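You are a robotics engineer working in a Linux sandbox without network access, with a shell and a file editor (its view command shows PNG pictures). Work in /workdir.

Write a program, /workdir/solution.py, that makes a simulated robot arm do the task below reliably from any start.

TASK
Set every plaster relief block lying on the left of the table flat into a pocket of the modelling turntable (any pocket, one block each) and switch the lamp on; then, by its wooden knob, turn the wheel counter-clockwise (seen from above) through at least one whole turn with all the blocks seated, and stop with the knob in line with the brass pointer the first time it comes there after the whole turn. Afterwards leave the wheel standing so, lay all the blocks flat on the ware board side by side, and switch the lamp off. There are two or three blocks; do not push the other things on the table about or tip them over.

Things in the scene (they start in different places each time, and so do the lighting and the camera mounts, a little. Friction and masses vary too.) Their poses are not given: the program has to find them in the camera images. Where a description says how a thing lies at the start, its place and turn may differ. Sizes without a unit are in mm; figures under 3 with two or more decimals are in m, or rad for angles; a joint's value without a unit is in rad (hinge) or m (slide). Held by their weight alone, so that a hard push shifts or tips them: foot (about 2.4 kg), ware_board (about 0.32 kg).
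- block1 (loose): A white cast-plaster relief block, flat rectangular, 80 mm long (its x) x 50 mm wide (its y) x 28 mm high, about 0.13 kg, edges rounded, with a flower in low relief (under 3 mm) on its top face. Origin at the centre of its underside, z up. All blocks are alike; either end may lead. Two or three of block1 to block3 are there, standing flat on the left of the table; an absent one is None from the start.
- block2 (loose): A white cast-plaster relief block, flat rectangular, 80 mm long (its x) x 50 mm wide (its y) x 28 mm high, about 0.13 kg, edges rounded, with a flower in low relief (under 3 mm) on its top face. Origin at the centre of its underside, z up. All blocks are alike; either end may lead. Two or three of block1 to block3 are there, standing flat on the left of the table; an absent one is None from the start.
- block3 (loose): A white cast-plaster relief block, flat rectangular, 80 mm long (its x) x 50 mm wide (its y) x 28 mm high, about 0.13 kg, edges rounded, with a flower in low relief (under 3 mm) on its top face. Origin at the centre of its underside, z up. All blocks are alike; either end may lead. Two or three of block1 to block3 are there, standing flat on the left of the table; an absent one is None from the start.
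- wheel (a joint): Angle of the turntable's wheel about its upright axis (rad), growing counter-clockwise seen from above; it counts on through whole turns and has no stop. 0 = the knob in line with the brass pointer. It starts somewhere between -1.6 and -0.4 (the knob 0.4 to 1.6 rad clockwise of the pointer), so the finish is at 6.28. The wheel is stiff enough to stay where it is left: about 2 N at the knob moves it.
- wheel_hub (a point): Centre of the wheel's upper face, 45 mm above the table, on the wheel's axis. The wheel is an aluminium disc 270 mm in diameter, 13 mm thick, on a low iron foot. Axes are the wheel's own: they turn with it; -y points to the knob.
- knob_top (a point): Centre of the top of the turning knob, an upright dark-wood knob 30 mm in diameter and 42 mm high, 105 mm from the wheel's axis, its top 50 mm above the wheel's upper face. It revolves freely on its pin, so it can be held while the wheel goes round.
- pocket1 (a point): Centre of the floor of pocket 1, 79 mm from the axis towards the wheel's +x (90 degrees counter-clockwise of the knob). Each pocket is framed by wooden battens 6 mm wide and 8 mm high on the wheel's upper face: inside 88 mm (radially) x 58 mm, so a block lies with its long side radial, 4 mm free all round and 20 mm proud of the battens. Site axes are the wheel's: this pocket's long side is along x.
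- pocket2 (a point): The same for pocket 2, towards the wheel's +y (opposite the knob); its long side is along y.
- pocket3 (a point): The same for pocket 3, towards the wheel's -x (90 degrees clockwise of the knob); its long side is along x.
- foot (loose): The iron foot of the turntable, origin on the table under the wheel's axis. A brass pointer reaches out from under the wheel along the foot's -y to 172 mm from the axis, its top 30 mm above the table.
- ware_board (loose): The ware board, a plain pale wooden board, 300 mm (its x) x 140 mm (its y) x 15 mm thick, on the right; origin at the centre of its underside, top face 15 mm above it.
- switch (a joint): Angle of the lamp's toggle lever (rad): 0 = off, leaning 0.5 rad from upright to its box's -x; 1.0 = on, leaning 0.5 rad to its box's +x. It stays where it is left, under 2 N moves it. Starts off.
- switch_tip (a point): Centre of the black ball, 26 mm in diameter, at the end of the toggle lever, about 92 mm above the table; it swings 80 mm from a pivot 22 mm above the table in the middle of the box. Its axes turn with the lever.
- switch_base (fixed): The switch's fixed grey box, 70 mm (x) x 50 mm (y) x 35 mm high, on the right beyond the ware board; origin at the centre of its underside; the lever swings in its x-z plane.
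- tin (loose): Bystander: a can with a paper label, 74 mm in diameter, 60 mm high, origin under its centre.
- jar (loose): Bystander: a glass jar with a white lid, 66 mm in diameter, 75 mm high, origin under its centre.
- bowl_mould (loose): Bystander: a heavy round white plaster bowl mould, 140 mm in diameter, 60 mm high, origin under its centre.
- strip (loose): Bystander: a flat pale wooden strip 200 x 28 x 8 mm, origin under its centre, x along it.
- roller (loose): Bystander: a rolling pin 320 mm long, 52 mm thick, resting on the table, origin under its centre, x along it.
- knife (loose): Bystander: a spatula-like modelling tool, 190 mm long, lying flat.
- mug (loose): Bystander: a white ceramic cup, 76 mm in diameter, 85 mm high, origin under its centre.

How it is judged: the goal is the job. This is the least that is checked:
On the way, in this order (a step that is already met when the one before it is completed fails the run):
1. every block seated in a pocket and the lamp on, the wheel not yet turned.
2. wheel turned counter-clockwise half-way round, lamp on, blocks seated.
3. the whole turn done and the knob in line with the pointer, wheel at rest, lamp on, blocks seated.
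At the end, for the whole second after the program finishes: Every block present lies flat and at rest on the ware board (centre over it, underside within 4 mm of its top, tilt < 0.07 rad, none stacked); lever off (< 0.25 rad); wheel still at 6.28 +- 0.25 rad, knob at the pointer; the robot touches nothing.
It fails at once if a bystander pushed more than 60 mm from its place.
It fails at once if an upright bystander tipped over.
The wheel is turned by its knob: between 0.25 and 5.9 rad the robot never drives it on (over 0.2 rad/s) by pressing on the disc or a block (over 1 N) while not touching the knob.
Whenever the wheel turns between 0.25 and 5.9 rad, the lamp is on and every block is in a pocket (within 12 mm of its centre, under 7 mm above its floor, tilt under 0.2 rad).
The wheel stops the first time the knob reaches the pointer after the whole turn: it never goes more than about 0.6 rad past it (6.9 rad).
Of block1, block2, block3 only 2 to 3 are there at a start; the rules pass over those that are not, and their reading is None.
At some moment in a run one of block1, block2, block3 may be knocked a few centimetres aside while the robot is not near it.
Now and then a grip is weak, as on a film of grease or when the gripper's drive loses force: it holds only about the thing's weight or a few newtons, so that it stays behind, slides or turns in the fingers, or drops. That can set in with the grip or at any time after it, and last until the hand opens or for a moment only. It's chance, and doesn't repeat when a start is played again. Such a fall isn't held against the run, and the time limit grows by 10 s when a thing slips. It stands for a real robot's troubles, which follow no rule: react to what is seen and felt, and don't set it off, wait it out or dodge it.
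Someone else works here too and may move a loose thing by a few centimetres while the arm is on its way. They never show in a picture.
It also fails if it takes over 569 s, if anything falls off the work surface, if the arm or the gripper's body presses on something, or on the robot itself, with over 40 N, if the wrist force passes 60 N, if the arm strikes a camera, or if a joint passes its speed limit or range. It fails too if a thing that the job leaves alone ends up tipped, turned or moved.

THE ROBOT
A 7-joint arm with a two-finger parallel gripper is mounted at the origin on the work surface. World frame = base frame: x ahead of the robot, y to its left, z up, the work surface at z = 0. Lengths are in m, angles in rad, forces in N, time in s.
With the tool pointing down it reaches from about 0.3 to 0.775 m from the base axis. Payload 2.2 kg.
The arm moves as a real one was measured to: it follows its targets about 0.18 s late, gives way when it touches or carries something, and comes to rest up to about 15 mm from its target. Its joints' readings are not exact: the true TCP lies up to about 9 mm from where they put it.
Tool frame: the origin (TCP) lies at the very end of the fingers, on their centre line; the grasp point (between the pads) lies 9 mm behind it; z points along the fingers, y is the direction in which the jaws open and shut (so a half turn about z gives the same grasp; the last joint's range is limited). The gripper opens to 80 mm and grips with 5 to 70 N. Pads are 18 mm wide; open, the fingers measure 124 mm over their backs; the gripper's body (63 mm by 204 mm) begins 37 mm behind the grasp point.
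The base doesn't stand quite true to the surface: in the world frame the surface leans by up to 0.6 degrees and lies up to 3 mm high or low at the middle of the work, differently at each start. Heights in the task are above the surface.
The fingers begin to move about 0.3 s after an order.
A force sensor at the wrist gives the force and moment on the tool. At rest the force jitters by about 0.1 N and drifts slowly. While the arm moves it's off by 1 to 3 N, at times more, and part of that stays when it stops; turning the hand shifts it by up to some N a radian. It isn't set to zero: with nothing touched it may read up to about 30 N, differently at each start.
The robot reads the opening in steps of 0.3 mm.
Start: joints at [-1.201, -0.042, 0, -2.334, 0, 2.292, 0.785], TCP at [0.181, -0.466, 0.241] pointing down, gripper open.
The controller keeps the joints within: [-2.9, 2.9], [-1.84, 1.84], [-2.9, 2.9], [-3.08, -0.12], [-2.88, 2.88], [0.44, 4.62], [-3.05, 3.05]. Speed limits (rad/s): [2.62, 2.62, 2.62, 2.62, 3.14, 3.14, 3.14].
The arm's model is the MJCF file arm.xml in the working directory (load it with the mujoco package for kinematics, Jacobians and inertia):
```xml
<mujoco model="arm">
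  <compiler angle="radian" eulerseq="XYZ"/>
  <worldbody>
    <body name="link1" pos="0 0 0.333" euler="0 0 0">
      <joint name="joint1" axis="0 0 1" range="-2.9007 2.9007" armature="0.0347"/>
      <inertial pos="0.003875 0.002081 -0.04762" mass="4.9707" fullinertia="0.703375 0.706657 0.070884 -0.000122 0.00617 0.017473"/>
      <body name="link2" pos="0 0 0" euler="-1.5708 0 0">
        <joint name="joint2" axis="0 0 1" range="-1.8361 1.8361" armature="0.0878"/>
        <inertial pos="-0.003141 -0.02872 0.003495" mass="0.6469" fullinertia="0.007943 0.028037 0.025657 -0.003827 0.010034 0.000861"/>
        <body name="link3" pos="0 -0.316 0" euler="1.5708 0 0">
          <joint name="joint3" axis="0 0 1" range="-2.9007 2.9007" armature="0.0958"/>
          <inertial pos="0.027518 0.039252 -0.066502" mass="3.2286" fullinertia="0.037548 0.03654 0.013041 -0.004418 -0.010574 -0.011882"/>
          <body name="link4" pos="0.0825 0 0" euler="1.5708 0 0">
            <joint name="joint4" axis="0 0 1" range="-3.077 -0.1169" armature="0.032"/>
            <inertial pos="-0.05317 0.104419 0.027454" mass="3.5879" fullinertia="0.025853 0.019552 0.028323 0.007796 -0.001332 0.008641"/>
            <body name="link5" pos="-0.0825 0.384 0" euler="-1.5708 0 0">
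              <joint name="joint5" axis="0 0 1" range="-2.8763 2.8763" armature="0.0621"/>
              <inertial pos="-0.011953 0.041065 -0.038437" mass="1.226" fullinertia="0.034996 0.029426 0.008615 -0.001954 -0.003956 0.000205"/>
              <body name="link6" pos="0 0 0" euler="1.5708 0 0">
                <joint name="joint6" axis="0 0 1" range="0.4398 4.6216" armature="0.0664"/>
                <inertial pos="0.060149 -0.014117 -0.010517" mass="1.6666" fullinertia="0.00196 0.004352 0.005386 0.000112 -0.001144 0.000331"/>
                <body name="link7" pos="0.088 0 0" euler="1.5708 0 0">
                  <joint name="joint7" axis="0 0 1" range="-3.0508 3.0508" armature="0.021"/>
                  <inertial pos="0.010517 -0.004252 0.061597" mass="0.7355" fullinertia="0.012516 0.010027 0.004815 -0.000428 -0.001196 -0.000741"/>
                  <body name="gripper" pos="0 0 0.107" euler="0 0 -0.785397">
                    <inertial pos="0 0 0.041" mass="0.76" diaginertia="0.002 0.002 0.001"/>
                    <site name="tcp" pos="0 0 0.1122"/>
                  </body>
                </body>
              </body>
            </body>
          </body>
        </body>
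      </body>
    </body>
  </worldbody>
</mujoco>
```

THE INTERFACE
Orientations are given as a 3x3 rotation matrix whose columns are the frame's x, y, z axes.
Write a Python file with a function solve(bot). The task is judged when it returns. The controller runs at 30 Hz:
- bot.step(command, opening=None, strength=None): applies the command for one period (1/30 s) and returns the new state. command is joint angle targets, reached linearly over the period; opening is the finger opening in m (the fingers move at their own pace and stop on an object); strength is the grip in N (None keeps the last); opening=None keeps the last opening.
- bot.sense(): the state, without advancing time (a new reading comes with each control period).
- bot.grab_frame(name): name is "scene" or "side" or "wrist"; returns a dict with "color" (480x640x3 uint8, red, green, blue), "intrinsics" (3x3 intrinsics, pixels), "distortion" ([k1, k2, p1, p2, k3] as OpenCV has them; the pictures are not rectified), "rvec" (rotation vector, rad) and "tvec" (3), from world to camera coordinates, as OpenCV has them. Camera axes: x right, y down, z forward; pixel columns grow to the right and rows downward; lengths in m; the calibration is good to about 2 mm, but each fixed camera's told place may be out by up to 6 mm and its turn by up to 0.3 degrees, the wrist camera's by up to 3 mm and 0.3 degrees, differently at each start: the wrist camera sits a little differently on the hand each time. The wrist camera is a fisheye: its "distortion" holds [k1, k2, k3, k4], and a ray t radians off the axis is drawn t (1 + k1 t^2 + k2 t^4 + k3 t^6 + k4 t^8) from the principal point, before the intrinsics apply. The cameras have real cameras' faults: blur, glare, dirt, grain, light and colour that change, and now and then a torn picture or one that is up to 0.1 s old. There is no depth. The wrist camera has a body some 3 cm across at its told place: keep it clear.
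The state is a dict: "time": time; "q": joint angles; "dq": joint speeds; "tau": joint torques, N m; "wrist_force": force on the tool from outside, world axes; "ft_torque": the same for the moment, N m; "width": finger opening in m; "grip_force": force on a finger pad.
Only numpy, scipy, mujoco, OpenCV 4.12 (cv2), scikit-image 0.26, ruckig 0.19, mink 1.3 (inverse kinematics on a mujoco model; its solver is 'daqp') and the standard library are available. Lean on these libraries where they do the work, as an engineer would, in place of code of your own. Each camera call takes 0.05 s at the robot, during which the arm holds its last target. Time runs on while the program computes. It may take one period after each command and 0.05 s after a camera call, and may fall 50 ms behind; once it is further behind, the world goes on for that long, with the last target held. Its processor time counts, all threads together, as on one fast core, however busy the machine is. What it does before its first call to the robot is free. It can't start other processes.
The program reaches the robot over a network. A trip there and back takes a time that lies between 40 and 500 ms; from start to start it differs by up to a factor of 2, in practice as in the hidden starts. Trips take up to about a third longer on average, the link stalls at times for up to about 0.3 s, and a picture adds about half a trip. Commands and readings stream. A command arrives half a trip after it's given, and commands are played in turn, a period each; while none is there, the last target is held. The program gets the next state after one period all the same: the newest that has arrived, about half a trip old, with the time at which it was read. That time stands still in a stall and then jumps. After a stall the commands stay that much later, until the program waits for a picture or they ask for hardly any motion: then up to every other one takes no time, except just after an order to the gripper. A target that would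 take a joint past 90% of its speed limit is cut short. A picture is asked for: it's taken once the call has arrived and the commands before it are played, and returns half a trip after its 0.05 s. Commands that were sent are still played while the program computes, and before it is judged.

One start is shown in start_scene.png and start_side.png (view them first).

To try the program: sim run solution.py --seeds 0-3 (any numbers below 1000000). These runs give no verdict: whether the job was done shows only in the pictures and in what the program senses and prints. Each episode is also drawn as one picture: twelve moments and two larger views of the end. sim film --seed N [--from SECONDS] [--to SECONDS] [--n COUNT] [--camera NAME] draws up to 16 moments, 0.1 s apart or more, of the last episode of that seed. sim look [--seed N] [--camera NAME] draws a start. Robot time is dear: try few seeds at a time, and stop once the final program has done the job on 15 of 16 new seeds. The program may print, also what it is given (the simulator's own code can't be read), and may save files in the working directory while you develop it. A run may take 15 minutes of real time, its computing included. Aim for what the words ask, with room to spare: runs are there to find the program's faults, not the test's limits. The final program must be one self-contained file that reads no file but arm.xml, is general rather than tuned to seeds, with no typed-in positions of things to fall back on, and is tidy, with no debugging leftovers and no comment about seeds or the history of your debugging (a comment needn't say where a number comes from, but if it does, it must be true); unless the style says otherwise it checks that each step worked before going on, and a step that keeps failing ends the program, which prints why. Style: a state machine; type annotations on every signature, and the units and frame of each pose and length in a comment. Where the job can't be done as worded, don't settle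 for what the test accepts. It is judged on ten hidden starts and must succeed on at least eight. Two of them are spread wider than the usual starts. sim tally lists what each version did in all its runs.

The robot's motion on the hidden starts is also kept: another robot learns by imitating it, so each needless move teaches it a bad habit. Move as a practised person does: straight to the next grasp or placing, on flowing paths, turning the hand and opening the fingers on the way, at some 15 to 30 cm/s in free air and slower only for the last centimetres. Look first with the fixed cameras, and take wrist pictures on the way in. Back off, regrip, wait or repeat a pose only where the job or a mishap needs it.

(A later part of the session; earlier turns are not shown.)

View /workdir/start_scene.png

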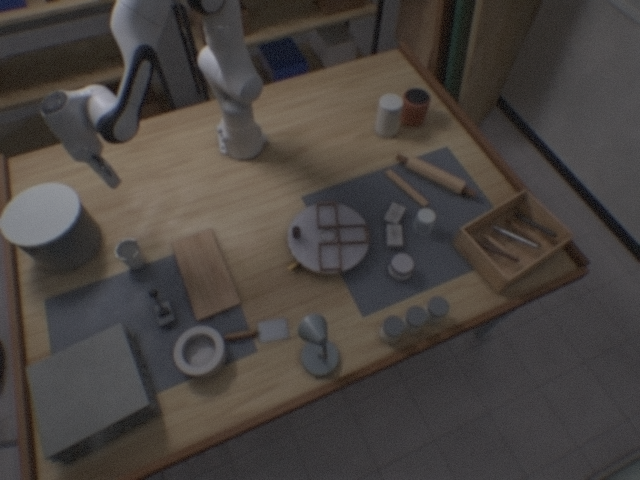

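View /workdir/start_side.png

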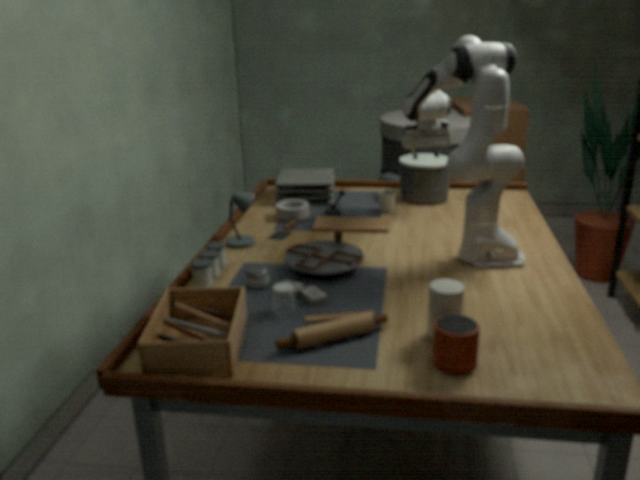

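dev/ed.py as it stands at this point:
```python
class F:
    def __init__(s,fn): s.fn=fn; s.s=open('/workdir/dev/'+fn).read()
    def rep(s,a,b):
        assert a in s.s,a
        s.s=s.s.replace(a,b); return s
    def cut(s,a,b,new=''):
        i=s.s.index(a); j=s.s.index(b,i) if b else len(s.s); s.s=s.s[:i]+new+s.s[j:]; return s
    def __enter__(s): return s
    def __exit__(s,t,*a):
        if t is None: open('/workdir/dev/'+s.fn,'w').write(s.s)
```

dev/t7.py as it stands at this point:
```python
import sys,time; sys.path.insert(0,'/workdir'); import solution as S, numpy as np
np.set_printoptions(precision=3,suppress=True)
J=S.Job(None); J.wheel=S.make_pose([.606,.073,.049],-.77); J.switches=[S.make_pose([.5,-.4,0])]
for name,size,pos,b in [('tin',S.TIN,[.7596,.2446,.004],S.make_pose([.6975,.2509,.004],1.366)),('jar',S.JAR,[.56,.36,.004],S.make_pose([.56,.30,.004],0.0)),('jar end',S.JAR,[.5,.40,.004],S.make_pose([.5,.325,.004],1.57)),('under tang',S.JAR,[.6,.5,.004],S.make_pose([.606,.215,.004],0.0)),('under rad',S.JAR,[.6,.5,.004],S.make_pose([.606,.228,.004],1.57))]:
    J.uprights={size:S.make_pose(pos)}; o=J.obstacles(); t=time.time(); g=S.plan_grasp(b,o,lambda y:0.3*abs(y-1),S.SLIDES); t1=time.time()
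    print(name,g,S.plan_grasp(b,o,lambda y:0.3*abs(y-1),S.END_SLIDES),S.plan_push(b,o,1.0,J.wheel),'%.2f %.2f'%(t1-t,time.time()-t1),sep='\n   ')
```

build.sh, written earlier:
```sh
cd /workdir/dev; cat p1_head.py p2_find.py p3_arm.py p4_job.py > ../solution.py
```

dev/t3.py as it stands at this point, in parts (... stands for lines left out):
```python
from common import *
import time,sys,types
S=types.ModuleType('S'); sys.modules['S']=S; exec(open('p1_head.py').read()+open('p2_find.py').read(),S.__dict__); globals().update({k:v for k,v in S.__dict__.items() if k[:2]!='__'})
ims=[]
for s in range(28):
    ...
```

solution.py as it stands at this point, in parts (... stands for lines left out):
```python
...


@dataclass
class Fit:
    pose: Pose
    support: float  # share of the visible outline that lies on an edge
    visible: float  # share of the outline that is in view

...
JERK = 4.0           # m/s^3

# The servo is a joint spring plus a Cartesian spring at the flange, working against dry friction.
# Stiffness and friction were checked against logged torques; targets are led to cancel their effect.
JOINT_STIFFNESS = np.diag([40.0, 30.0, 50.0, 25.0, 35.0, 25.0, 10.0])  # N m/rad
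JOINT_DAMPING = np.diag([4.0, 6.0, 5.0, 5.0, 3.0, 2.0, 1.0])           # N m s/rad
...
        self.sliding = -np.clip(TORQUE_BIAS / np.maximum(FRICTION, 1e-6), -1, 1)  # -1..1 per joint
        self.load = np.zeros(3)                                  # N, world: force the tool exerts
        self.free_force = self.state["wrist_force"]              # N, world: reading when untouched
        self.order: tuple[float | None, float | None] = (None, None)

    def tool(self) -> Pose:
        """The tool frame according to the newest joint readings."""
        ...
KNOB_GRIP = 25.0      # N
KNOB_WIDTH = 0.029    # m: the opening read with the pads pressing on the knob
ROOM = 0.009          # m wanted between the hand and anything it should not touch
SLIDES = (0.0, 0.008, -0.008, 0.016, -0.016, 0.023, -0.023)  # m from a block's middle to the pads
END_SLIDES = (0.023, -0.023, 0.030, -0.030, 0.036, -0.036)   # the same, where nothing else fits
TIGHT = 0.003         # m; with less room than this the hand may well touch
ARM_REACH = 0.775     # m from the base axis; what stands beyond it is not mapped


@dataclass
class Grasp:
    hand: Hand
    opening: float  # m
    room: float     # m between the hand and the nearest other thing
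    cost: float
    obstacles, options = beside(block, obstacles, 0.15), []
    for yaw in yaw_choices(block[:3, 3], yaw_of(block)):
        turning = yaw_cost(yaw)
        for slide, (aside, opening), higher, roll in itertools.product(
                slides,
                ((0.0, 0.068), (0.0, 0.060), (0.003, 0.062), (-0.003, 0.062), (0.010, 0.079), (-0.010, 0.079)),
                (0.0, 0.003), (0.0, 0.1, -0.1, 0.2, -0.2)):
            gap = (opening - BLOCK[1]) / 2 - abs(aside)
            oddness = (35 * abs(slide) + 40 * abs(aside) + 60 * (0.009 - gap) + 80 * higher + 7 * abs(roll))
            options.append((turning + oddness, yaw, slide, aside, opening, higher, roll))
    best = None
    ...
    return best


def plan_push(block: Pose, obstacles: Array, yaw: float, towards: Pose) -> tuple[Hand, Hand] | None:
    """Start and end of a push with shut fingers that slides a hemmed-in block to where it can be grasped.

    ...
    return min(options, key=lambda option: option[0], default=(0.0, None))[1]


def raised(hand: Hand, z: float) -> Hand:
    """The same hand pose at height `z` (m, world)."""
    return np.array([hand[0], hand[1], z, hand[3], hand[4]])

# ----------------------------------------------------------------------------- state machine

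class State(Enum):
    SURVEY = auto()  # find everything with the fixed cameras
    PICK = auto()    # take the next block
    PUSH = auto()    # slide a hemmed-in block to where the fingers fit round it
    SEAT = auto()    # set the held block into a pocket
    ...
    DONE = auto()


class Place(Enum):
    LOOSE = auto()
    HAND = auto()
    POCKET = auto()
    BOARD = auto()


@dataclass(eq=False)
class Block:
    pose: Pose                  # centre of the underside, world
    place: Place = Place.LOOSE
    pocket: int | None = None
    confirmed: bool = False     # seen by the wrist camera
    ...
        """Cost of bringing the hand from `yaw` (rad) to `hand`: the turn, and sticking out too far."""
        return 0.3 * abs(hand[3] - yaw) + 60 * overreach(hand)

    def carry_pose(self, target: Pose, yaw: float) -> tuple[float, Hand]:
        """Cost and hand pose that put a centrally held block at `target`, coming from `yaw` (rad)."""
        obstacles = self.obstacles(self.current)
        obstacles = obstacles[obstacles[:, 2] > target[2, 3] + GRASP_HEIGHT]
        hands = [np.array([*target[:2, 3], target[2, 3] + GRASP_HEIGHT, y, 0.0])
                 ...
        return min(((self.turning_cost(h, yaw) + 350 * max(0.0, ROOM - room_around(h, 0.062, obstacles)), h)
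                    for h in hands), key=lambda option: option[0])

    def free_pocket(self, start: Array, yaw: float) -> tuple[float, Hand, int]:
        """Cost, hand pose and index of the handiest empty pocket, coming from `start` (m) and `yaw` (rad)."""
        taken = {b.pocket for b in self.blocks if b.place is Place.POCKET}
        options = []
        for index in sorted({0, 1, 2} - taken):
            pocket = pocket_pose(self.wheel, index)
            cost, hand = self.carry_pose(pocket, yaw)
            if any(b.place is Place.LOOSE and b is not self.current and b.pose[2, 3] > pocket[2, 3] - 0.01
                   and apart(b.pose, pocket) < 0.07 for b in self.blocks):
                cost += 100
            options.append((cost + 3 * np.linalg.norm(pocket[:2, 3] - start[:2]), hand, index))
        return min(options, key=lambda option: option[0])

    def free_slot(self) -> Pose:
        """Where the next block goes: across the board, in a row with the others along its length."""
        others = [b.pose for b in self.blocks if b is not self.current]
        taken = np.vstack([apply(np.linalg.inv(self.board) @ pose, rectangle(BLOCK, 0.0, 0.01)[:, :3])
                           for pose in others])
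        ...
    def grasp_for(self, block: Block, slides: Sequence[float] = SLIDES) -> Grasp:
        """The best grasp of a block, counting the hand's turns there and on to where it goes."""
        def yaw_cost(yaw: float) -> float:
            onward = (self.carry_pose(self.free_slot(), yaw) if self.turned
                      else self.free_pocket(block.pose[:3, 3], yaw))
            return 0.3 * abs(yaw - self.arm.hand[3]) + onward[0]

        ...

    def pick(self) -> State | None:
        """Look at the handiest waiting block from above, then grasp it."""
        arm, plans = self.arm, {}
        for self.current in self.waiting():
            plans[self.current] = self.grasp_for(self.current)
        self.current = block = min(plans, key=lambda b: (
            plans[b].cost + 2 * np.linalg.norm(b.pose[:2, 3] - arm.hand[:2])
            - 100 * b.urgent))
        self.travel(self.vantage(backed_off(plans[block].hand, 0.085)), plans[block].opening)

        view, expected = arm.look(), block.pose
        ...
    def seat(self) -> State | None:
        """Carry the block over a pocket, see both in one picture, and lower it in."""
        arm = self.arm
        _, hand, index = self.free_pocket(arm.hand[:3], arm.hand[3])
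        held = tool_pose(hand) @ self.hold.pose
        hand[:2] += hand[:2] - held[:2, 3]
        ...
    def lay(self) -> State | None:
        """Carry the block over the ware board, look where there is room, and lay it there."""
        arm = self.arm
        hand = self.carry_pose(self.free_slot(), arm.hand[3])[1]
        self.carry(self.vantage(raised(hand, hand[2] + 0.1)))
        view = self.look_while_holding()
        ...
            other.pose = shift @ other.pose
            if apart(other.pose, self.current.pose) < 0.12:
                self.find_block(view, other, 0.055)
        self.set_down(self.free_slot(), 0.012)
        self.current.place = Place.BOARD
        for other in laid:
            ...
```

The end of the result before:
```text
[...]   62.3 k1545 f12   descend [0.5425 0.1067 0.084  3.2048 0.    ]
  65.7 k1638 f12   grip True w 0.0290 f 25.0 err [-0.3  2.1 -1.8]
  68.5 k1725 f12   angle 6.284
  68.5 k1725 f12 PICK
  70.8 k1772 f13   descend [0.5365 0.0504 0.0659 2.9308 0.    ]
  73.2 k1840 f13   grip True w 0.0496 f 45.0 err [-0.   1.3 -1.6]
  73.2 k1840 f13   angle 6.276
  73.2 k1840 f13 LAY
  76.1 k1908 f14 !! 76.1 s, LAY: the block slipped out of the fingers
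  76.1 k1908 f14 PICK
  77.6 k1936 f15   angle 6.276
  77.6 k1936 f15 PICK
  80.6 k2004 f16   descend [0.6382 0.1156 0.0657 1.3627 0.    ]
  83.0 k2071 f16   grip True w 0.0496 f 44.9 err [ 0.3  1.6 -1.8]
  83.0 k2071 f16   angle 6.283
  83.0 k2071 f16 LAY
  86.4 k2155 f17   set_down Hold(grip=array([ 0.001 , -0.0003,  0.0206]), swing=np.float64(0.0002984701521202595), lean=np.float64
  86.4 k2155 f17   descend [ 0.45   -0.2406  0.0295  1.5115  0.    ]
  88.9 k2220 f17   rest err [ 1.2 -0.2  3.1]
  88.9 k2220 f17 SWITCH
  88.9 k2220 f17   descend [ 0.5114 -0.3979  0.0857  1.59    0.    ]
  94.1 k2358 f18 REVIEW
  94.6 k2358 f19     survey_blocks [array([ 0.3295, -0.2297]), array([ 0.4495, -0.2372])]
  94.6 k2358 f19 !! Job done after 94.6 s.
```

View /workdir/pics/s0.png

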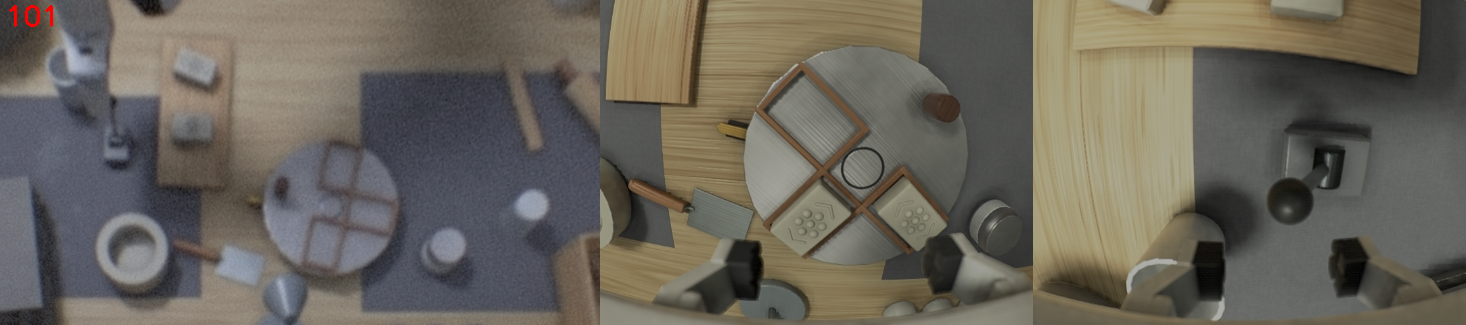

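```bash
cd /workdir/dev; cat > e8.py <<'EOF'
from ed import F
with F('p3_arm.py') as f:
    f.cut('def plan_push(','def raised(','''def graspable(block: Pose, obstacles: Array) -> bool:
    """Whether a block at this pose stands free, with room for a plain grasp."""
    hands = (np.array([*apply(block, np.array([slide, 0.0, GRASP_HEIGHT])), yaw, roll])
             for slide in (0.0, 0.016, -0.016) for roll in (0.0, 0.2, -0.2)
             for yaw in yaw_choices(block[:3, 3], yaw_of(block)))
    return clearance(block, obstacles) > ROOM and any(room_around(h, 0.068, obstacles) > ROOM for h in hands)


def plan_push(block: Pose, obstacles: Array, yaw: float, towards: Pose) -> tuple[Hand, Hand] | None:
    """Start and end of a short push, fingers shut, that slides a hemmed-in block towards free room.

    Little turning from `yaw` (rad) and a push in the direction of `towards` are preferred.
    """
    obstacles, options = beside(block, obstacles, 0.26), []
    least = min(clearance(block, obstacles), 0.002) - 0.003
    for side in range(4):
        course = yaw_of(block) + side * np.pi / 2
        track = (make_pose(d * heading(course)) @ block for d in np.arange(0.01, 0.14, 0.01))
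        free = itertools.takewhile(lambda pose: clearance(pose, obstacles) > least, track)
        if (goal := next((pose for pose in free if graspable(pose, obstacles)), None)) is None:
            continue
        stroke = np.array([*(min(apart(block, goal), 0.06) + 0.017) * heading(course), 0.0, 0.0])
        for y, aside, roll in itertools.product(yaw_choices(block[:3, 3], course, np.pi / 2),
                                                (0.0, 0.008, -0.008, 0.016, -0.016), (0.0, 0.2, -0.2)):
            behind = np.array([-BLOCK[side % 2] / 2 - 0.022, aside, GRASP_HEIGHT])
            start = np.array([*apply(make_pose(block[:3, 3], course), behind), y, roll])
            room = min(room_around(hand, 0.0, obstacles) for hand in np.linspace(start, start + stroke, 5))
            cost = (0.3 * abs(y - yaw) + 70 * abs(aside) + 7 * abs(roll) + 350 * max(0.0, ROOM - room)
                    + 60 * overreach(start) + 10 * (apart(block, goal) + apart(goal, towards)))
            if room > TIGHT:
                options.append((cost, (start, start + stroke)))
    return min(options, key=lambda option: option[0], default=(0.0, None))[1]


''')
    f.rep('''# Stiffness and friction were checked against logged torques; targets are led to cancel their effect.''','''# Joint targets are led so as to cancel the sag and lag that these estimates predict.''')
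    f.rep('''        for slide, (aside, opening), higher, roll in itertools.product(
                slides,
                ((0.0, 0.068), (0.0, 0.060), (0.003, 0.062), (-0.003, 0.062), (0.010, 0.079), (-0.010, 0.079)),
                (0.0, 0.003), (0.0, 0.1, -0.1, 0.2, -0.2)):
''','''        for slide, (aside, opening), higher, roll in itertools.product(
                slides, STANCES, (0.0, 0.003), (0.0, 0.1, -0.1, 0.2, -0.2)):
''')
    f.rep('oddness = (35 * abs(slide) + 40 * abs(aside) + 60 * (0.009 - gap) + 80 * higher + 7 * abs(roll))','oddness = 35 * abs(slide) + 40 * abs(aside) + 60 * (0.009 - gap) + 80 * higher + 7 * abs(roll)')
    f.cut('SLIDES = (0.0','TIGHT =')
    f.rep('''what stands beyond it is not mapped
''','''what stands beyond it is not mapped
SLIDES = (0.0, 0.008, -0.008, 0.016, -0.016, 0.023, -0.023)  # m along a block from its middle to the pads
END_SLIDES = (0.023, -0.023, 0.030, -0.030, 0.036, -0.036)   # the same, where nothing else fits
STANCES = ((0.0, 0.068), (0.0, 0.060), (0.003, 0.062), (-0.003, 0.062),
           (0.010, 0.079), (-0.010, 0.079))                  # m off the block's centre line, and opening
''')
    f.rep('''class Grasp:
''','''class Grasp:
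    """Where the hand goes to take a block, and how good that is."""
''')
    f.rep('''        self.order: tuple[float | None, float | None] = (None, None)
''','''        self.order: tuple[float | None, float | None] = (None, None)  # opening (m) and grip (N) to send
''')
with F('p1_head.py') as f:
    f.rep('''class Fit:
''','''class Fit:
    """A pose fitted to a picture, and how well the picture bears it out."""
''')
with F('p4_job.py') as f:
    f.rep('''class State(Enum):
''','''class State(Enum):
    """The steps of the job."""
''').rep('''class Place(Enum):
''','''class Place(Enum):
    """Where a block is."""
''').rep('''class Block:
''','''class Block:
    """What is known about one block."""
''')
    f.rep('''        arm, plans = self.arm, {}
        for self.current in self.waiting():
            plans[self.current] = self.grasp_for(self.current)
        self.current = block = min(plans, key=lambda b: (
            plans[b].cost + 2 * np.linalg.norm(b.pose[:2, 3] - arm.hand[:2])
            - 100 * b.urgent))
''','''        arm, plans = self.arm, {b: self.grasp_for(b) for b in self.waiting()}
        self.current = block = min(plans, key=lambda b: (
            plans[b].cost + 2 * np.linalg.norm(b.pose[:2, 3] - arm.hand[:2]) - 100 * b.urgent))
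''')
    f.rep('''    def carry_pose(self, target: Pose, yaw: float) -> tuple[float, Hand]:
        """Cost and hand pose that put a centrally held block at `target`, coming from `yaw` (rad)."""
        obstacles = self.obstacles(self.current)''','''    def carry_pose(self, block: Block, target: Pose, yaw: float) -> tuple[float, Hand]:
        """Cost and hand pose that put a centrally held block at `target`, coming from `yaw` (rad)."""
        obstacles = self.obstacles(block)''')
    f.rep('''    def free_pocket(self, start: Array, yaw: float) -> tuple[float, Hand, int]:
        """Cost, hand pose and index of the handiest empty pocket, coming from `start` (m) and `yaw` (rad)."""''','''    def free_pocket(self, block: Block, yaw: float) -> tuple[float, Hand, int]:
        """Cost, hand pose and index of the handiest empty pocket for a block held at `yaw` (rad)."""''')
    f.rep('self.carry_pose(pocket, yaw)','self.carry_pose(block, pocket, yaw)').rep('b is not self.current and b.pose[2, 3]','b is not block and b.pose[2, 3]')
    f.rep('3 * np.linalg.norm(pocket[:2, 3] - start[:2])','3 * apart(pocket, block.pose)')
    f.rep('def free_slot(self) -> Pose:','def free_slot(self, block: Block) -> Pose:').rep('"""Where the next block goes:','"""Where a block is to lie:')
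    f.rep('others = [b.pose for b in self.blocks if b is not self.current]','others = [b.pose for b in self.blocks if b is not block]')
    f.rep('''(self.carry_pose(self.free_slot(), yaw) if self.turned
                      else self.free_pocket(block.pose[:3, 3], yaw))''','''(self.carry_pose(block, self.free_slot(block), yaw) if self.turned
                      else self.free_pocket(block, yaw))''')
    f.rep('self.free_pocket(arm.hand[:3], arm.hand[3])','self.free_pocket(self.current, arm.hand[3])')
    f.rep('self.carry_pose(self.free_slot(), arm.hand[3])','self.carry_pose(self.current, self.free_slot(self.current), arm.hand[3])')
    f.rep('self.set_down(self.free_slot(), 0.012)','self.set_down(self.free_slot(self.current), 0.012)')
EOF
python e8.py; sh build.sh; python t7.py; python -m pyflakes ../solution.py; awk 'length>110{print FILENAME": "FNR": "length}' p?_*.py; sed -n 1,700p p4_job.py
```

```text
tin
   Grasp(hand=array([ 0.69 ,  0.229,  0.019,  1.366, -0.1  ]), opening=0.062, room=-0.0074609122201314115, cost=np.float64(10.978630429238947))
   Grasp(hand=array([0.687, 0.216, 0.019, 1.366, 0.   ]), opening=0.062, room=-0.0005595619388946838, cost=np.float64(8.2198229718025))
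   None
   0.05 0.11
jar
   Grasp(hand=array([0.537, 0.3  , 0.022, 0.   , 0.2  ]), opening=0.06, room=-0.009048627400400725, cost=np.float64(9.302019590140253))
   Grasp(hand=array([0.596, 0.29 , 0.022, 0.   , 0.2  ]), opening=0.079, room=-0.003992151915437618, cost=np.float64(8.417253170403168))
   (array([0.498, 0.284, 0.019, 1.571, 0.   ]), array([0.575, 0.284, 0.019, 1.571, 0.   ]))
   0.16 0.27
jar end
   Grasp(hand=array([0.5  , 0.325, 0.019, 1.57 , 0.   ]), opening=0.068, room=0.010532036483666157, cost=np.float64(0.17099999999999996))
   Grasp(hand=array([0.5  , 0.302, 0.019, 1.57 , 0.   ]), opening=0.068, room=0.014999999999999986, cost=np.float64(0.9759999999999999))
   (array([0.453, 0.325, 0.019, 1.57 , 0.   ]), array([0.52 , 0.325, 0.019, 1.57 , 0.   ]))
   0.00 0.13
under tang
   Grasp(hand=array([0.606, 0.215, 0.022, 0.   , 0.   ]), opening=0.068, room=-0.010706100745854263, cost=np.float64(7.437135261048993))
   Grasp(hand=array([0.583, 0.215, 0.022, 0.   , 0.   ]), opening=0.068, room=-0.01039504968005095, cost=np.float64(8.133267388017833))
   (array([0.544, 0.231, 0.019, 1.571, 0.   ]), array([0.621, 0.231, 0.019, 1.571, 0.   ]))
   0.18 0.37
under rad
   Grasp(hand=array([0.606, 0.228, 0.019, 1.57 , 0.   ]), opening=0.068, room=0.010031924458873001, cost=np.float64(0.17099999999999996))
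   Grasp(hand=array([0.606, 0.251, 0.019, 1.57 , 0.   ]), opening=0.068, room=0.019722709796707785, cost=np.float64(0.9759999999999999))
   (array([0.559, 0.228, 0.019, 1.57 , 0.   ]), array([0.636, 0.228, 0.019, 1.57 , 0.   ]))
   0.00 0.21

# ----------------------------------------------------------------------------- state machine

class State(Enum):
    """The steps of the job."""
    SURVEY = auto()  # find everything with the fixed cameras
    PICK = auto()    # take the next block
    PUSH = auto()    # slide a hemmed-in block to where the fingers fit round it
    SEAT = auto()    # set the held block into a pocket
    SWITCH = auto()  # throw the lamp's lever
    TURN = auto()    # turn the wheel by its knob until the knob is at the pointer
    LAY = auto()     # lay the held block on the ware board
    SEARCH = auto()  # find a block that is not where it was
    REVIEW = auto()  # last look at the finished job
    DONE = auto()


class Place(Enum):
    """Where a block is."""
    LOOSE = auto()
    HAND = auto()
    POCKET = auto()
    BOARD = auto()


class StepFailed(Exception):
    """A step did not work; the message says why and `retry` is the state that tries again."""

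    def __init__(self, reason: str, retry: State | None = None) -> None:
        super().__init__(reason)
        self.retry = retry


class NotSeen(StepFailed):
    """A wrist picture did not show what it should; the next one is taken from elsewhere."""


@dataclass(eq=False)
class Block:
    """What is known about one block."""
    pose: Pose                  # centre of the underside, world
    place: Place = Place.LOOSE
    pocket: int | None = None
    confirmed: bool = False     # seen by the wrist camera
    checked: bool = False       # seen from close by to lie where it should
    urgent: bool = False        # dropped or out of place: to be dealt with before the others


@dataclass
class Job:
    """What is known about the table, and one method per state."""
    arm: Arm
    wheel: Pose = field(default_factory=lambda: np.eye(4))   # hub, world
    board: Pose = field(default_factory=lambda: np.eye(4))   # centre of the underside, world
    switches: list[Pose] = field(default_factory=list)       # box underside, world; likeliest first
    uprights: dict[tuple[float, float], Pose] = field(default_factory=dict)  # by (radius, height)
    blocks: list[Block] = field(default_factory=list)
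    current: Block | None = None
    hold: Hold | None = None      # of the current block, once it is in the hand
    stroke: tuple[Hand, Hand] | None = None  # start and end of the push that is to free it
    aligned: bool = False         # the survey has been shifted into the wrist camera's frame
    lamp_on: bool = False
    lean: float | None = None     # rad: the lever from upright, once the wrist camera has seen it
    angle: float | None = None    # rad: knob past the pointer, counted through whole turns
    turned: bool = False
    reviewed: bool = False
    unseen: int = 0               # wrist pictures in a row that did not show what they should
    failures: dict[tuple, int] = field(default_factory=dict)

    MAX_FAILURES = 6  # of one step on one block

    def run(self) -> None:
        """Step through the states until the job is done or a step keeps failing."""
        steps = {State.SURVEY: self.survey, State.PICK: self.pick, State.PUSH: self.push,
                 State.SEAT: self.seat, State.SWITCH: self.switch, State.TURN: self.turn,
                 State.LAY: self.lay, State.SEARCH: self.search, State.REVIEW: self.review}
        state = State.SURVEY
        while state is not State.DONE:
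            try:
                state, self.unseen = steps[state]() or self.next_state(), 0
            except StepFailed as failure:
                self.unseen = self.unseen + 1 if isinstance(failure, NotSeen) else 0
                key = state, self.turned, self.current
                self.failures[key] = self.failures.get(key, 0) + 1
                print(f"{self.arm.state['time']:.1f} s, {state.name}: {failure}")
                if self.failures[key] >= self.MAX_FAILURES:
                    print(f"Giving up: {state.name} keeps failing ({failure}).")
                    return
                state = failure.retry or self.next_state()
        print(f"Job done after {self.arm.state['time']:.1f} s.")

    def next_state(self) -> State:
        """What is left to do, in the task's order."""
        if self.waiting():
            return State.PICK
        self.current = None
        if self.lamp_on == self.turned:
            return State.SWITCH
        return State.REVIEW if self.turned else State.TURN

    # What is where.

    def waiting(self) -> list[Block]:
        """The blocks that still have to be moved, or checked, in this half of the job."""
        goal = Place.BOARD if self.turned else Place.POCKET
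        return [b for b in self.blocks if b.place is not goal]

    def obstacles(self, without: Block | None = None) -> Array:
        """Points (m, world) on the tops of the known things."""
        wheel = np.vstack([disc([0, 0, 0], WHEEL_RADIUS), pocket_frames(BATTEN_WIDTH, 0.012),
                           disc([0, -KNOB_ORBIT, KNOB_HEIGHT], KNOB_RADIUS)])
        if without is not None and without.place is Place.POCKET:  # its own battens pass under the pads
            wheel = wheel[wheel[:, 2] > BATTEN_HEIGHT]
        lever = np.vstack([circle(ball_centre(lean) + [0, 0, BALL_RADIUS], BALL_RADIUS, 0.01)
                           for lean in (-LEVER_LEAN, 0.0, LEVER_LEAN)])
        things = [(self.wheel, wheel), (self.switches[0], lever)]
        top = np.vstack([rectangle(BLOCK - inset, BLOCK[2] + 0.001, 0.006) for inset in (0.0, 0.024, 0.046)])
        things += [(pose, disc([0, 0, height], radius)) for (radius, height), pose in self.uprights.items()]
        things += [(b.pose, top) for b in self.blocks if b is not without and b.place is not Place.HAND]
        return np.vstack([apply(pose, outline[:, :3]) for pose, outline in things])

    def table_z(self) -> float:
        """Height (m, world) of the table as the arm finds it."""
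        return float(self.wheel[2, 3] - WHEEL_TOP)

    def note_pocket(self, block: Block, eye: Array) -> None:
        """Tell whether a block just seen from `eye` (m, world) is seated, and in which pocket.

        One picture gives a block's distance poorly, so its place is judged at the pockets' height.
        """
        pose = at_height(block.pose, self.wheel[2, 3], eye)
        block.place, block.pocket = Place.LOOSE, None
        for index in range(3):
            inside = np.linalg.inv(pocket_pose(self.wheel, index)) @ pose
            if (np.abs(inside[:2, 3]).max() < 0.0065 and abs(wrap(yaw_of(inside), np.pi)) < 0.13
                    and tilt_of(inside) < 0.07 and abs(block.pose[2, 3] - pose[2, 3]) < 0.025):
                block.pose, block.place, block.pocket, block.urgent = pose, Place.POCKET, index, False

    def on_board(self, pose: Pose) -> bool:
        """Whether a block at `pose` lies flat on the ware board."""
        outline = apply(np.linalg.inv(self.board) @ pose, rectangle(BLOCK, 0.0, 0.01)[:, :3])
        return bool(np.all(np.abs(outline[:, :2]) < BOARD[:2] / 2 + 0.005) and tilt_of(pose) < 0.1
                    and abs(outline[:, 2].mean() - BOARD[2]) < 0.012)

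    def update_wheel(self, pose: Pose) -> None:
        """Take a new hub pose; the knob's count and the seated blocks go with it."""
        if self.angle is not None:
            self.angle += wrap(yaw_of(pose) - yaw_of(self.wheel))
        for block in self.blocks:
            if block.place is Place.POCKET:
                block.pose = pose @ np.linalg.inv(self.wheel) @ block.pose
        self.wheel = pose

    def find_wheel(self, view: View, turn: float = 0.3) -> bool:
        """Update the wheel's pose from a wrist picture if it has turned by less than `turn` (rad)."""
        bare = view.without([apply(b.pose, BLOCK_CORNERS) for b in self.blocks if b.place is Place.POCKET])
        seen = see_wheel(bare, self.wheel, 0.06, turn)
        if seen is not None:
            self.update_wheel(seen)
        return seen is not None

    def find_pointer(self, view: View) -> None:
        """Measure the knob's angle from the pointer, keeping the count of whole turns."""
        first = self.angle is None
        angles = np.arange(-0.2, -1.8, -0.01) if first else self.angle + np.arange(-0.3, 0.3, 0.01)
        score, pointer = see_pointer(view, self.wheel, yaw_of(self.wheel) - angles)
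        if score > (0.4 if first else 0.7):
            self.angle = yaw_of(self.wheel) - pointer
        elif first:
            raise NotSeen("the pointer was not seen")

    def find_block(self, view: View, block: Block, reach: float) -> bool:
        """Update a block's pose from a wrist picture if it is within `reach` (m) of where it was."""
        others = [b for b in self.blocks if b is not block and b.place is not Place.HAND]
        for pose in see_blocks(view, block.pose, reach, 2 if reach < 0.1 else 5):
            def off(known: Block) -> float:
                return apart(at_height(pose, known.pose[2, 3], view.eye), known.pose)

            if all(off(other) > min(0.04, off(block)) for other in others):
                block.pose, block.confirmed = pose, True
                return True
        return False

    # Moves shared by the states.

    def vantage(self, hand: Hand) -> Hand:
        """`hand`, or after pictures that showed too little, a new place near it: out of the glare."""
        hand = hand.copy()
        if self.unseen:
            hand[:3] += 0.035 * heading(hand[3] + np.pi + 2.2 * (self.unseen - 1)) + [0, 0, 0.02]
        hand[:2] *= min(1.0, ARM_REACH / np.linalg.norm(hand[:2]))
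        return hand

    def route_to(self, goal: Hand, hanging: float = 0.0) -> list[Leg]:
        """Legs from the hand's pose to `goal`, with a held thing reaching `hanging` m below the TCP."""
        return route(self.arm.hand, goal, self.obstacles(), hanging)

    def travel(self, goal: Hand, opening: float) -> None:
        """Take the empty hand to `goal` over whatever is in the way, opening to `opening` (m)."""
        self.arm.move(self.route_to(goal), opening=opening)

    def carry(self, goal: Hand) -> None:
        """Take the held block to `goal`, watching that it does not slip out."""
        arm, block = self.arm, self.current

        def lost() -> bool:
            if arm.holds(BLOCK[1]):
                block.pose = arm.tool() @ self.hold.pose
            return not arm.holds(BLOCK[1])

        hanging = GRASP_HEIGHT + 0.003 + 0.6 * abs(self.hold.grip[0])  # held near an end it may droop
        if not arm.move(self.route_to(goal, hanging), lost):
            self.dropped()

    def dropped(self) -> None:
        """Note that the current block has left the hand and should lie about below where it did."""
        block = self.current
        z = self.table_z()
        if apart(block.pose, self.wheel) < WHEEL_RADIUS:
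            z += WHEEL_TOP
        elif np.all(np.abs(apply(np.linalg.inv(self.board), block.pose[:3, 3])[:2]) < BOARD[:2] / 2):
            z += BOARD[2]
        block.pose = make_pose([*block.pose[:2, 3], z], yaw_of(block.pose))
        block.place, block.urgent = Place.LOOSE, True
        self.arm.load = np.zeros(3)
        raise StepFailed("the block slipped out of the fingers", State.PICK)

    def descend(self, goal: Hand, slow: float, opening: float | None = None) -> bool:
        """Come down to `goal`, slowly for the last `slow` m; False if something pushed back on the way."""
        arm = self.arm
        height = arm.hand[2] - goal[2]
        if np.linalg.norm(goal[:2] - arm.hand[:2]) < height:
            legs = [Leg(backed_off(goal, height))]
        else:
            legs = self.route_to(backed_off(goal, 0.05))[:-1]
        legs[-1].blend = float(np.clip(0.5 * (legs[-1].goal[2] - goal[2]) - 0.02, 0.004, 0.07))
        legs.append(Leg(goal, slow=slow))
        return arm.move(legs, arm.pushed, opening)

    def knob_yaw(self, yaw: float) -> float:
        """The hand's yaw (rad) for the knob, coming from `yaw`: its long body across the line to the base."""
        bearing = float(np.arctan2(self.wheel[1, 3], self.wheel[0, 3]))
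        farthest = self.wheel[:3, 3] + KNOB_ORBIT * heading(bearing)
        return min((bearing, bearing + np.pi),
                   key=lambda y: self.turning_cost(np.array([*farthest, y, 0.0]), yaw))

    def turning_cost(self, hand: Hand, yaw: float) -> float:
        """Cost of bringing the hand from `yaw` (rad) to `hand`: the turn, and sticking out too far."""
        return 0.3 * abs(hand[3] - yaw) + 60 * overreach(hand)

    def carry_pose(self, block: Block, target: Pose, yaw: float) -> tuple[float, Hand]:
        """Cost and hand pose that put a centrally held block at `target`, coming from `yaw` (rad)."""
        obstacles = self.obstacles(block)
        obstacles = obstacles[obstacles[:, 2] > target[2, 3] + GRASP_HEIGHT]
        hands = [np.array([*target[:2, 3], target[2, 3] + GRASP_HEIGHT, y, 0.0])
                 for y in yaw_choices(target[:3, 3], yaw_of(target))]
        return min(((self.turning_cost(h, yaw) + 350 * max(0.0, ROOM - room_around(h, 0.062, obstacles)), h)
                    for h in hands), key=lambda option: option[0])

    def free_pocket(self, block: Block, yaw: float) -> tuple[float, Hand, int]:
< truncated lines 286-356 >
...heel, board, switch, jar, tin and blocks with the fixed cameras."""
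        scene, side = self.arm.picture("scene", 2), self.arm.picture("side")
        wheel_score, self.wheel = survey_wheel(scene, half_table(0, 0.004))
        board_score, self.board = survey_board([scene, side], half_table(-1, 0.004))
        if wheel_score < 0.35 or board_score < 0.45:
            raise StepFailed("the wheel or the ware board was not found", State.SURVEY)
        self.switches = survey_switch(scene, side, self.board)
        scene.hide(apply(self.wheel, circle([0, 0, 0], WHEEL_RADIUS - 0.005, 0.01)[:, :3]))
        for size in (JAR, TIN):
            self.uprights[size] = survey_upright(scene, side, size)[1]
            scene.hide(apply(self.uprights[size], circle([0, 0, size[1]], size[0], 0.01)[:, :3]))
        grid = half_table(1, 0.0025)
        found = survey_blocks(scene, grid, 0.0, in_reach(grid) & (grid.points[..., 1] > 0.08))
        if len(found) < 2:
            raise StepFailed("fewer than two blocks were found", State.SURVEY)
        self.blocks = [Block(pose) for pose in found[:3]]
        return None

    def pick(self) -> State | None:
        """Look at the handiest waiting block from above, then grasp it."""
        arm, plans = self.arm, {b: self.grasp_for(b) for b in self.waiting()}
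        self.current = block = min(plans, key=lambda b: (
            plans[b].cost + 2 * np.linalg.norm(b.pose[:2, 3] - arm.hand[:2]) - 100 * b.urgent))
        self.travel(self.vantage(backed_off(plans[block].hand, 0.085)), plans[block].opening)

        view, expected = arm.look(), block.pose
        if block.place is Place.POCKET and not self.wheel_in_place(view):
            return State.TURN
        if not self.find_block(view, block, 0.07):
            raise StepFailed("the block is not where it was", State.SEARCH)
        self.look_around(view, block, expected)
        self.note_pocket(block, view.eye)
        grasp = self.grasp_for(block)
        askew = abs(wrap(yaw_of(block.pose) - yaw_of(self.board) - np.pi / 2, np.pi)) > 0.35
        if self.turned and self.on_board(block.pose) and not (askew and grasp.room > TIGHT):
            block.place = Place.BOARD
        block.checked = block not in self.waiting()
        if block.checked:
            return None

        on_table = block.pose[2, 3] < self.table_z() + 0.015
        if grasp.room < TIGHT:
            if any(self.grasp_for(b).room > TIGHT for b in self.waiting() if b is not block):
                block.urgent = False
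                raise StepFailed("the block is hemmed in, so another goes first")
            self.stroke = plan_push(block.pose, self.obstacles(block), arm.hand[3], self.wheel)
            if on_table and self.stroke is not None:
                raise StepFailed("there is no room for the fingers round the block", State.PUSH)
            grasp = max(grasp, self.grasp_for(block, END_SLIDES), key=lambda g: g.room)
        if not self.descend(grasp.hand, 0.018 if grasp.room > TIGHT else 0.06, grasp.opening):
            raise StepFailed("the hand met something on its way down")
        if not arm.grip(BLOCK_GRIP, BLOCK[1]):
            arm.release(grasp.opening)
            raise StepFailed("the fingers missed the block")
        flat = make_pose(block.pose[:3, 3], yaw_of(block.pose))
        self.hold = Hold.of(np.linalg.inv(arm.tool()) @ (flat if tilt_of(block.pose) < 0.07 else block.pose))
        self.hold.grip[1] = 0.0  # the pads centre the block
        block.place, arm.load = Place.HAND, np.array([0.0, 0.0, 1.3])
        if on_table:
            self.draw_from_under_wheel(block.pose)
        return State.LAY if self.turned else State.SEAT

    def draw_from_under_wheel(self, block: Pose) -> None:
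        """Slide the gripped block outwards if part of it lies under the wheel's rim."""
        spokes = apply(block, rectangle(BLOCK, 0.0, 0.004)[:, :3])[:, :2] - self.wheel[:2, 3]
        inmost = min(spokes, key=np.linalg.norm)
        if np.linalg.norm(inmost) < WHEEL_RADIUS + 0.002:
            outwards = inmost * ((WHEEL_RADIUS + 0.012) / np.linalg.norm(inmost) - 1)
            self.arm.move([Leg(self.arm.hand + [*outwards, 0, 0, 0], slow=0.05)])

    def push(self) -> State | None:
        """Set the shut fingers down behind the hemmed-in block and push it clear."""
        start, end = self.stroke
        self.arm.fingers(0.0, 10.0)
        self.travel(backed_off(start, 0.07), 0.0)
        self.arm.hold(2.0, lambda: self.arm.holds(0.0))
        if not self.descend(start, 0.05):
            raise StepFailed("the hand met something behind the block")
        self.current.pose = make_pose(end[:3] - start[:3]) @ self.current.pose
        if not self.arm.move([Leg(end, slow=0.15)], self.arm.pushed):
            raise StepFailed("the block would not slide")
        return State.PICK

    def look_around(self, view: View, block: Block, expected: Pose) -> None:
        """Update the things that stand around the block about to be grasped."""
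        if not self.aligned:  # a large offset means that the block was moved, not that the survey is off
            offset = block.pose[:3, 3] - expected[:3, 3]
            shift = make_pose(offset if apart(block.pose, expected) < 0.018 else offset * [0, 0, 1])
            self.wheel = shift @ self.wheel
            self.uprights = {size: shift @ pose for size, pose in self.uprights.items()}
            for other in self.blocks:
                other.pose = other.pose if other.confirmed else shift @ other.pose
            self.aligned = True
        if block.place is Place.POCKET:
            return
        for size, pose in self.uprights.items():
            if apart(pose, block.pose) < 0.18 and (seen := see_upright(view, pose, size)) is not None:
                self.uprights[size] = seen
        for other in self.blocks:
            if other is not block and other.place is Place.LOOSE and apart(other.pose, block.pose) < 0.13:
                self.find_block(view, other, 0.055)
        if apart(block.pose, self.wheel) < WHEEL_RADIUS + 0.07:
            self.find_wheel(view, 0.15)

    def wheel_in_place(self, view: View) -> bool:
        """Check that the knob stands at the pointer, as long as it may still be turned there."""
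        self.find_wheel(view)
        if self.turned and abs(self.angle - 2 * np.pi) > 0.1 and len(self.waiting()) == len(self.blocks):
            print(f"The knob stands {self.angle - 2 * np.pi:+.2f} rad from the pointer.")
            self.turned = False
            return False
        return True

    def seat(self) -> State | None:
        """Carry the block over a pocket, see both in one picture, and lower it in."""
        arm = self.arm
        _, hand, index = self.free_pocket(self.current, arm.hand[3])
        held = tool_pose(hand) @ self.hold.pose
        hand[:2] += hand[:2] - held[:2, 3]
        self.carry(self.vantage(raised(hand, hand[2] + 0.05)))
        if not self.find_wheel(self.look_while_holding()):
            raise NotSeen("the pocket was not seen", State.SEAT)
        self.set_down(pocket_pose(self.wheel, index), 0.007)
        self.current.place, self.current.pocket = Place.POCKET, index
        return None

    def switch(self) -> State | None:
        """Straddle the lever's ball, sweep it over to the other stop, and see that it stayed."""
        arm, box = self.arm, self.switches[0]
        end = -LEVER_LEAN if self.lamp_on else LEVER_LEAN
        yaw = min(yaw_choices(box[:3, 3], yaw_of(box) + np.pi / 2),
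                  key=lambda y: abs(y - arm.hand[3]) + (0 if self.lamp_on else abs(y - self.knob_yaw(y))))

        def at_ball(lean: float) -> Hand:
            return np.array([*(apply(box, ball_centre(lean)) - [0, 0, 0.007]), yaw, 0.0])

        if self.lean is None:
            self.travel(self.vantage(backed_off(at_ball(-end), 0.07)), 0.044)
            seen = see_switch(arm.look(), box)
            if seen is None:
                if (State.SWITCH, False, None) in self.failures:
                    self.switches.append(self.switches.pop(0))
                raise NotSeen("the switch was not seen")
            yaw += wrap(yaw_of(seen) - yaw_of(box))
            box, self.switches, self.lean = seen, [seen], -end
        if not self.descend(at_ball(self.lean), 0.012, 0.044):
            raise StepFailed("the hand met something beside the lever")

        travel = max(0.01, abs(end - self.lean) * LEVER_LENGTH)
        shares = profile(travel, 0.1) / travel
        path = np.array([at_ball(self.lean + share * (end - self.lean)) for share in shares])
        slack = 0.022 - BALL_RADIUS + 0.002  # the pad has to come up to the ball, and the arm gives way
        path[:, :3] += np.outer(shares, np.sign(end) * slack * box[:3, 0])
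        arm.follow(path)
        arm.move([Leg(backed_off(arm.hand, 0.055))])
        lean = see_lever(arm.look(), box)
        if lean is None and (lean := see_lever(arm.look(), box)) is None:
            raise StepFailed("the lever's ball was not seen")
        self.lean = lean
        if abs(self.lean - end) > 0.15:
            raise StepFailed(f"the lever stopped at a lean of {self.lean:+.2f} rad")
        self.lamp_on, self.lean = not self.lamp_on, end
        return None

    def turn(self) -> State | None:
        """Check the loaded wheel from above, take the knob and lead it round to the pointer."""
        arm = self.arm
        yaw = self.knob_yaw(arm.hand[3])
        past = -1.0 if self.angle is None else self.angle
        pointer_side = heading(yaw_of(self.wheel) - np.pi / 2 - past)
        over = self.wheel[:3, 3] + 0.045 * pointer_side + 0.02 * heading(yaw) + [0, 0, 0.2]
        self.travel(self.vantage(np.array([*over, yaw, 0.0])), 0.068)
        view = arm.look()
        if not self.find_wheel(view, 0.3 if self.angle is None and not self.unseen else 1.9):
            raise NotSeen("the wheel was not seen")
        for block in self.blocks:
            if not block.checked:
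                block.pose = pocket_pose(self.wheel, block.pocket)
                block.place, block.urgent = Place.LOOSE, True
                if self.find_block(view, block, 0.055):
                    self.note_pocket(block, view.eye)
        if self.waiting():
            raise StepFailed("a block is not seated in its pocket")
        self.find_pointer(view)
        left = 2 * np.pi - self.angle
        if abs(left) < 0.05:
            self.turned = True
            return None

        def at_knob(onward: float) -> Hand:
            wheel = make_pose(self.wheel[:3, 3], yaw_of(self.wheel) + onward)
            return np.array([*(knob_top(wheel) - [0, 0, 0.016]), yaw, 0.0])

        def angle_at(position: Array) -> float:
            radial = position[:2] - self.wheel[:2, 3]
            return float(np.arctan2(radial[1], radial[0]) + np.pi / 2)

        def lost() -> bool:
            if arm.holds(KNOB_WIDTH, 0.004):
                self.update_wheel(make_pose(self.wheel[:3, 3], angle_at(arm.tool()[:3, 3])))
            return not arm.holds(KNOB_WIDTH, 0.004)

        if not self.descend(at_knob(0.0), 0.016, 0.052):
            raise StepFailed("the hand met something at the knob")
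        kept = arm.grip(KNOB_GRIP, KNOB_WIDTH)
        if kept:
            path = [at_knob(np.sign(left) * arc / KNOB_ORBIT)
                    for arc in profile(abs(left) * KNOB_ORBIT, 0.13)]

            def push(index: int) -> None:
                arm.load = 1.3 * np.sign(left) * heading(angle_at(path[index]))

            kept = arm.follow(np.array(path), lost, push)
            arm.load = np.zeros(3)
            arm.hold(1.2, lambda: lost() or arm.at_rest())
            kept = kept and not lost()
        arm.release(0.068)
        if not kept:
            raise StepFailed("the knob slipped out of the fingers")
        self.turned = True
        return None

    def lay(self) -> State | None:
        """Carry the block over the ware board, look where there is room, and lay it there."""
        arm = self.arm
        hand = self.carry_pose(self.current, self.free_slot(self.current), arm.hand[3])[1]
        self.carry(self.vantage(raised(hand, hand[2] + 0.1)))
        view = self.look_while_holding()
        laid = [b for b in self.blocks if b.place is Place.BOARD]
        if not laid:
            self.board[2, 3] = (self.table_z() + self.switches[0][2, 3]) / 2
        seen = see_board(view.without([apply(b.pose, BLOCK_CORNERS) for b in laid]), self.board)
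        if seen is None:
            raise NotSeen("the ware board was not seen", State.LAY)
        shift, self.board = seen @ np.linalg.inv(self.board), seen
        for other in laid:
            other.pose = shift @ other.pose
            if apart(other.pose, self.current.pose) < 0.12:
                self.find_block(view, other, 0.055)
        self.set_down(self.free_slot(self.current), 0.012)
        self.current.place = Place.BOARD
        for other in laid:
            if not self.on_board(other.pose):
                other.place, other.urgent = Place.LOOSE, True
        return None

    def search(self) -> State | None:
        """Find the current block again, with the wrist camera from higher up."""
        arm, block = self.arm, self.current
        block.place, last = Place.LOOSE, block.pose
        yaw = min(yaw_choices(last[:3, 3], arm.hand[3]), key=lambda y: abs(y - arm.hand[3]))
        self.travel(self.vantage(np.array([*last[:2, 3], self.table_z() + 0.2, yaw, 0.0])), 0.079)
        view = arm.look()
        for z in (self.table_z() + BOARD[2] / 2, self.wheel[2, 3] + BATTEN_HEIGHT / 2):
            block.pose = make_pose([*last[:2, 3], z])
            if self.find_block(view, block, 0.15):
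                return State.PICK
        block.pose = last
        if not block.confirmed and len(self.blocks) > 2:
            self.blocks.remove(block)
            return None
        raise NotSeen("the block was not found", State.SEARCH)

    def review(self) -> State | None:
        """Stand clear, and see once with the scene camera that the blocks still lie on the board."""
        arm = self.arm
        if arm.hand[2] < self.table_z() + 0.09:
            arm.move([Leg(backed_off(arm.hand, 0.07))])
        if self.reviewed:
            return State.DONE
        scene, self.reviewed = arm.picture("scene"), True
        board = survey_board([scene], Grid(self.board[:2, 3], np.array([0.06, 0.06]), 0.003))[1]
        grid = Grid(board[:2, 3], np.array([0.22, 0.16]), 0.0025)
        found = [self.board @ np.linalg.inv(board) @ pose
                 for pose in survey_blocks(scene, grid, BOARD[2], in_reach(grid))]
        for block in self.blocks:
            if not any(apart(block.pose, pose) < 0.04 and self.on_board(pose) for pose in found):
                block.place = Place.LOOSE
        return None if self.waiting() else State.DONE


def solve(bot: Any) -> None:
    """Do the job on the robot `bot`."""
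    Job(Arm(bot)).run()
```

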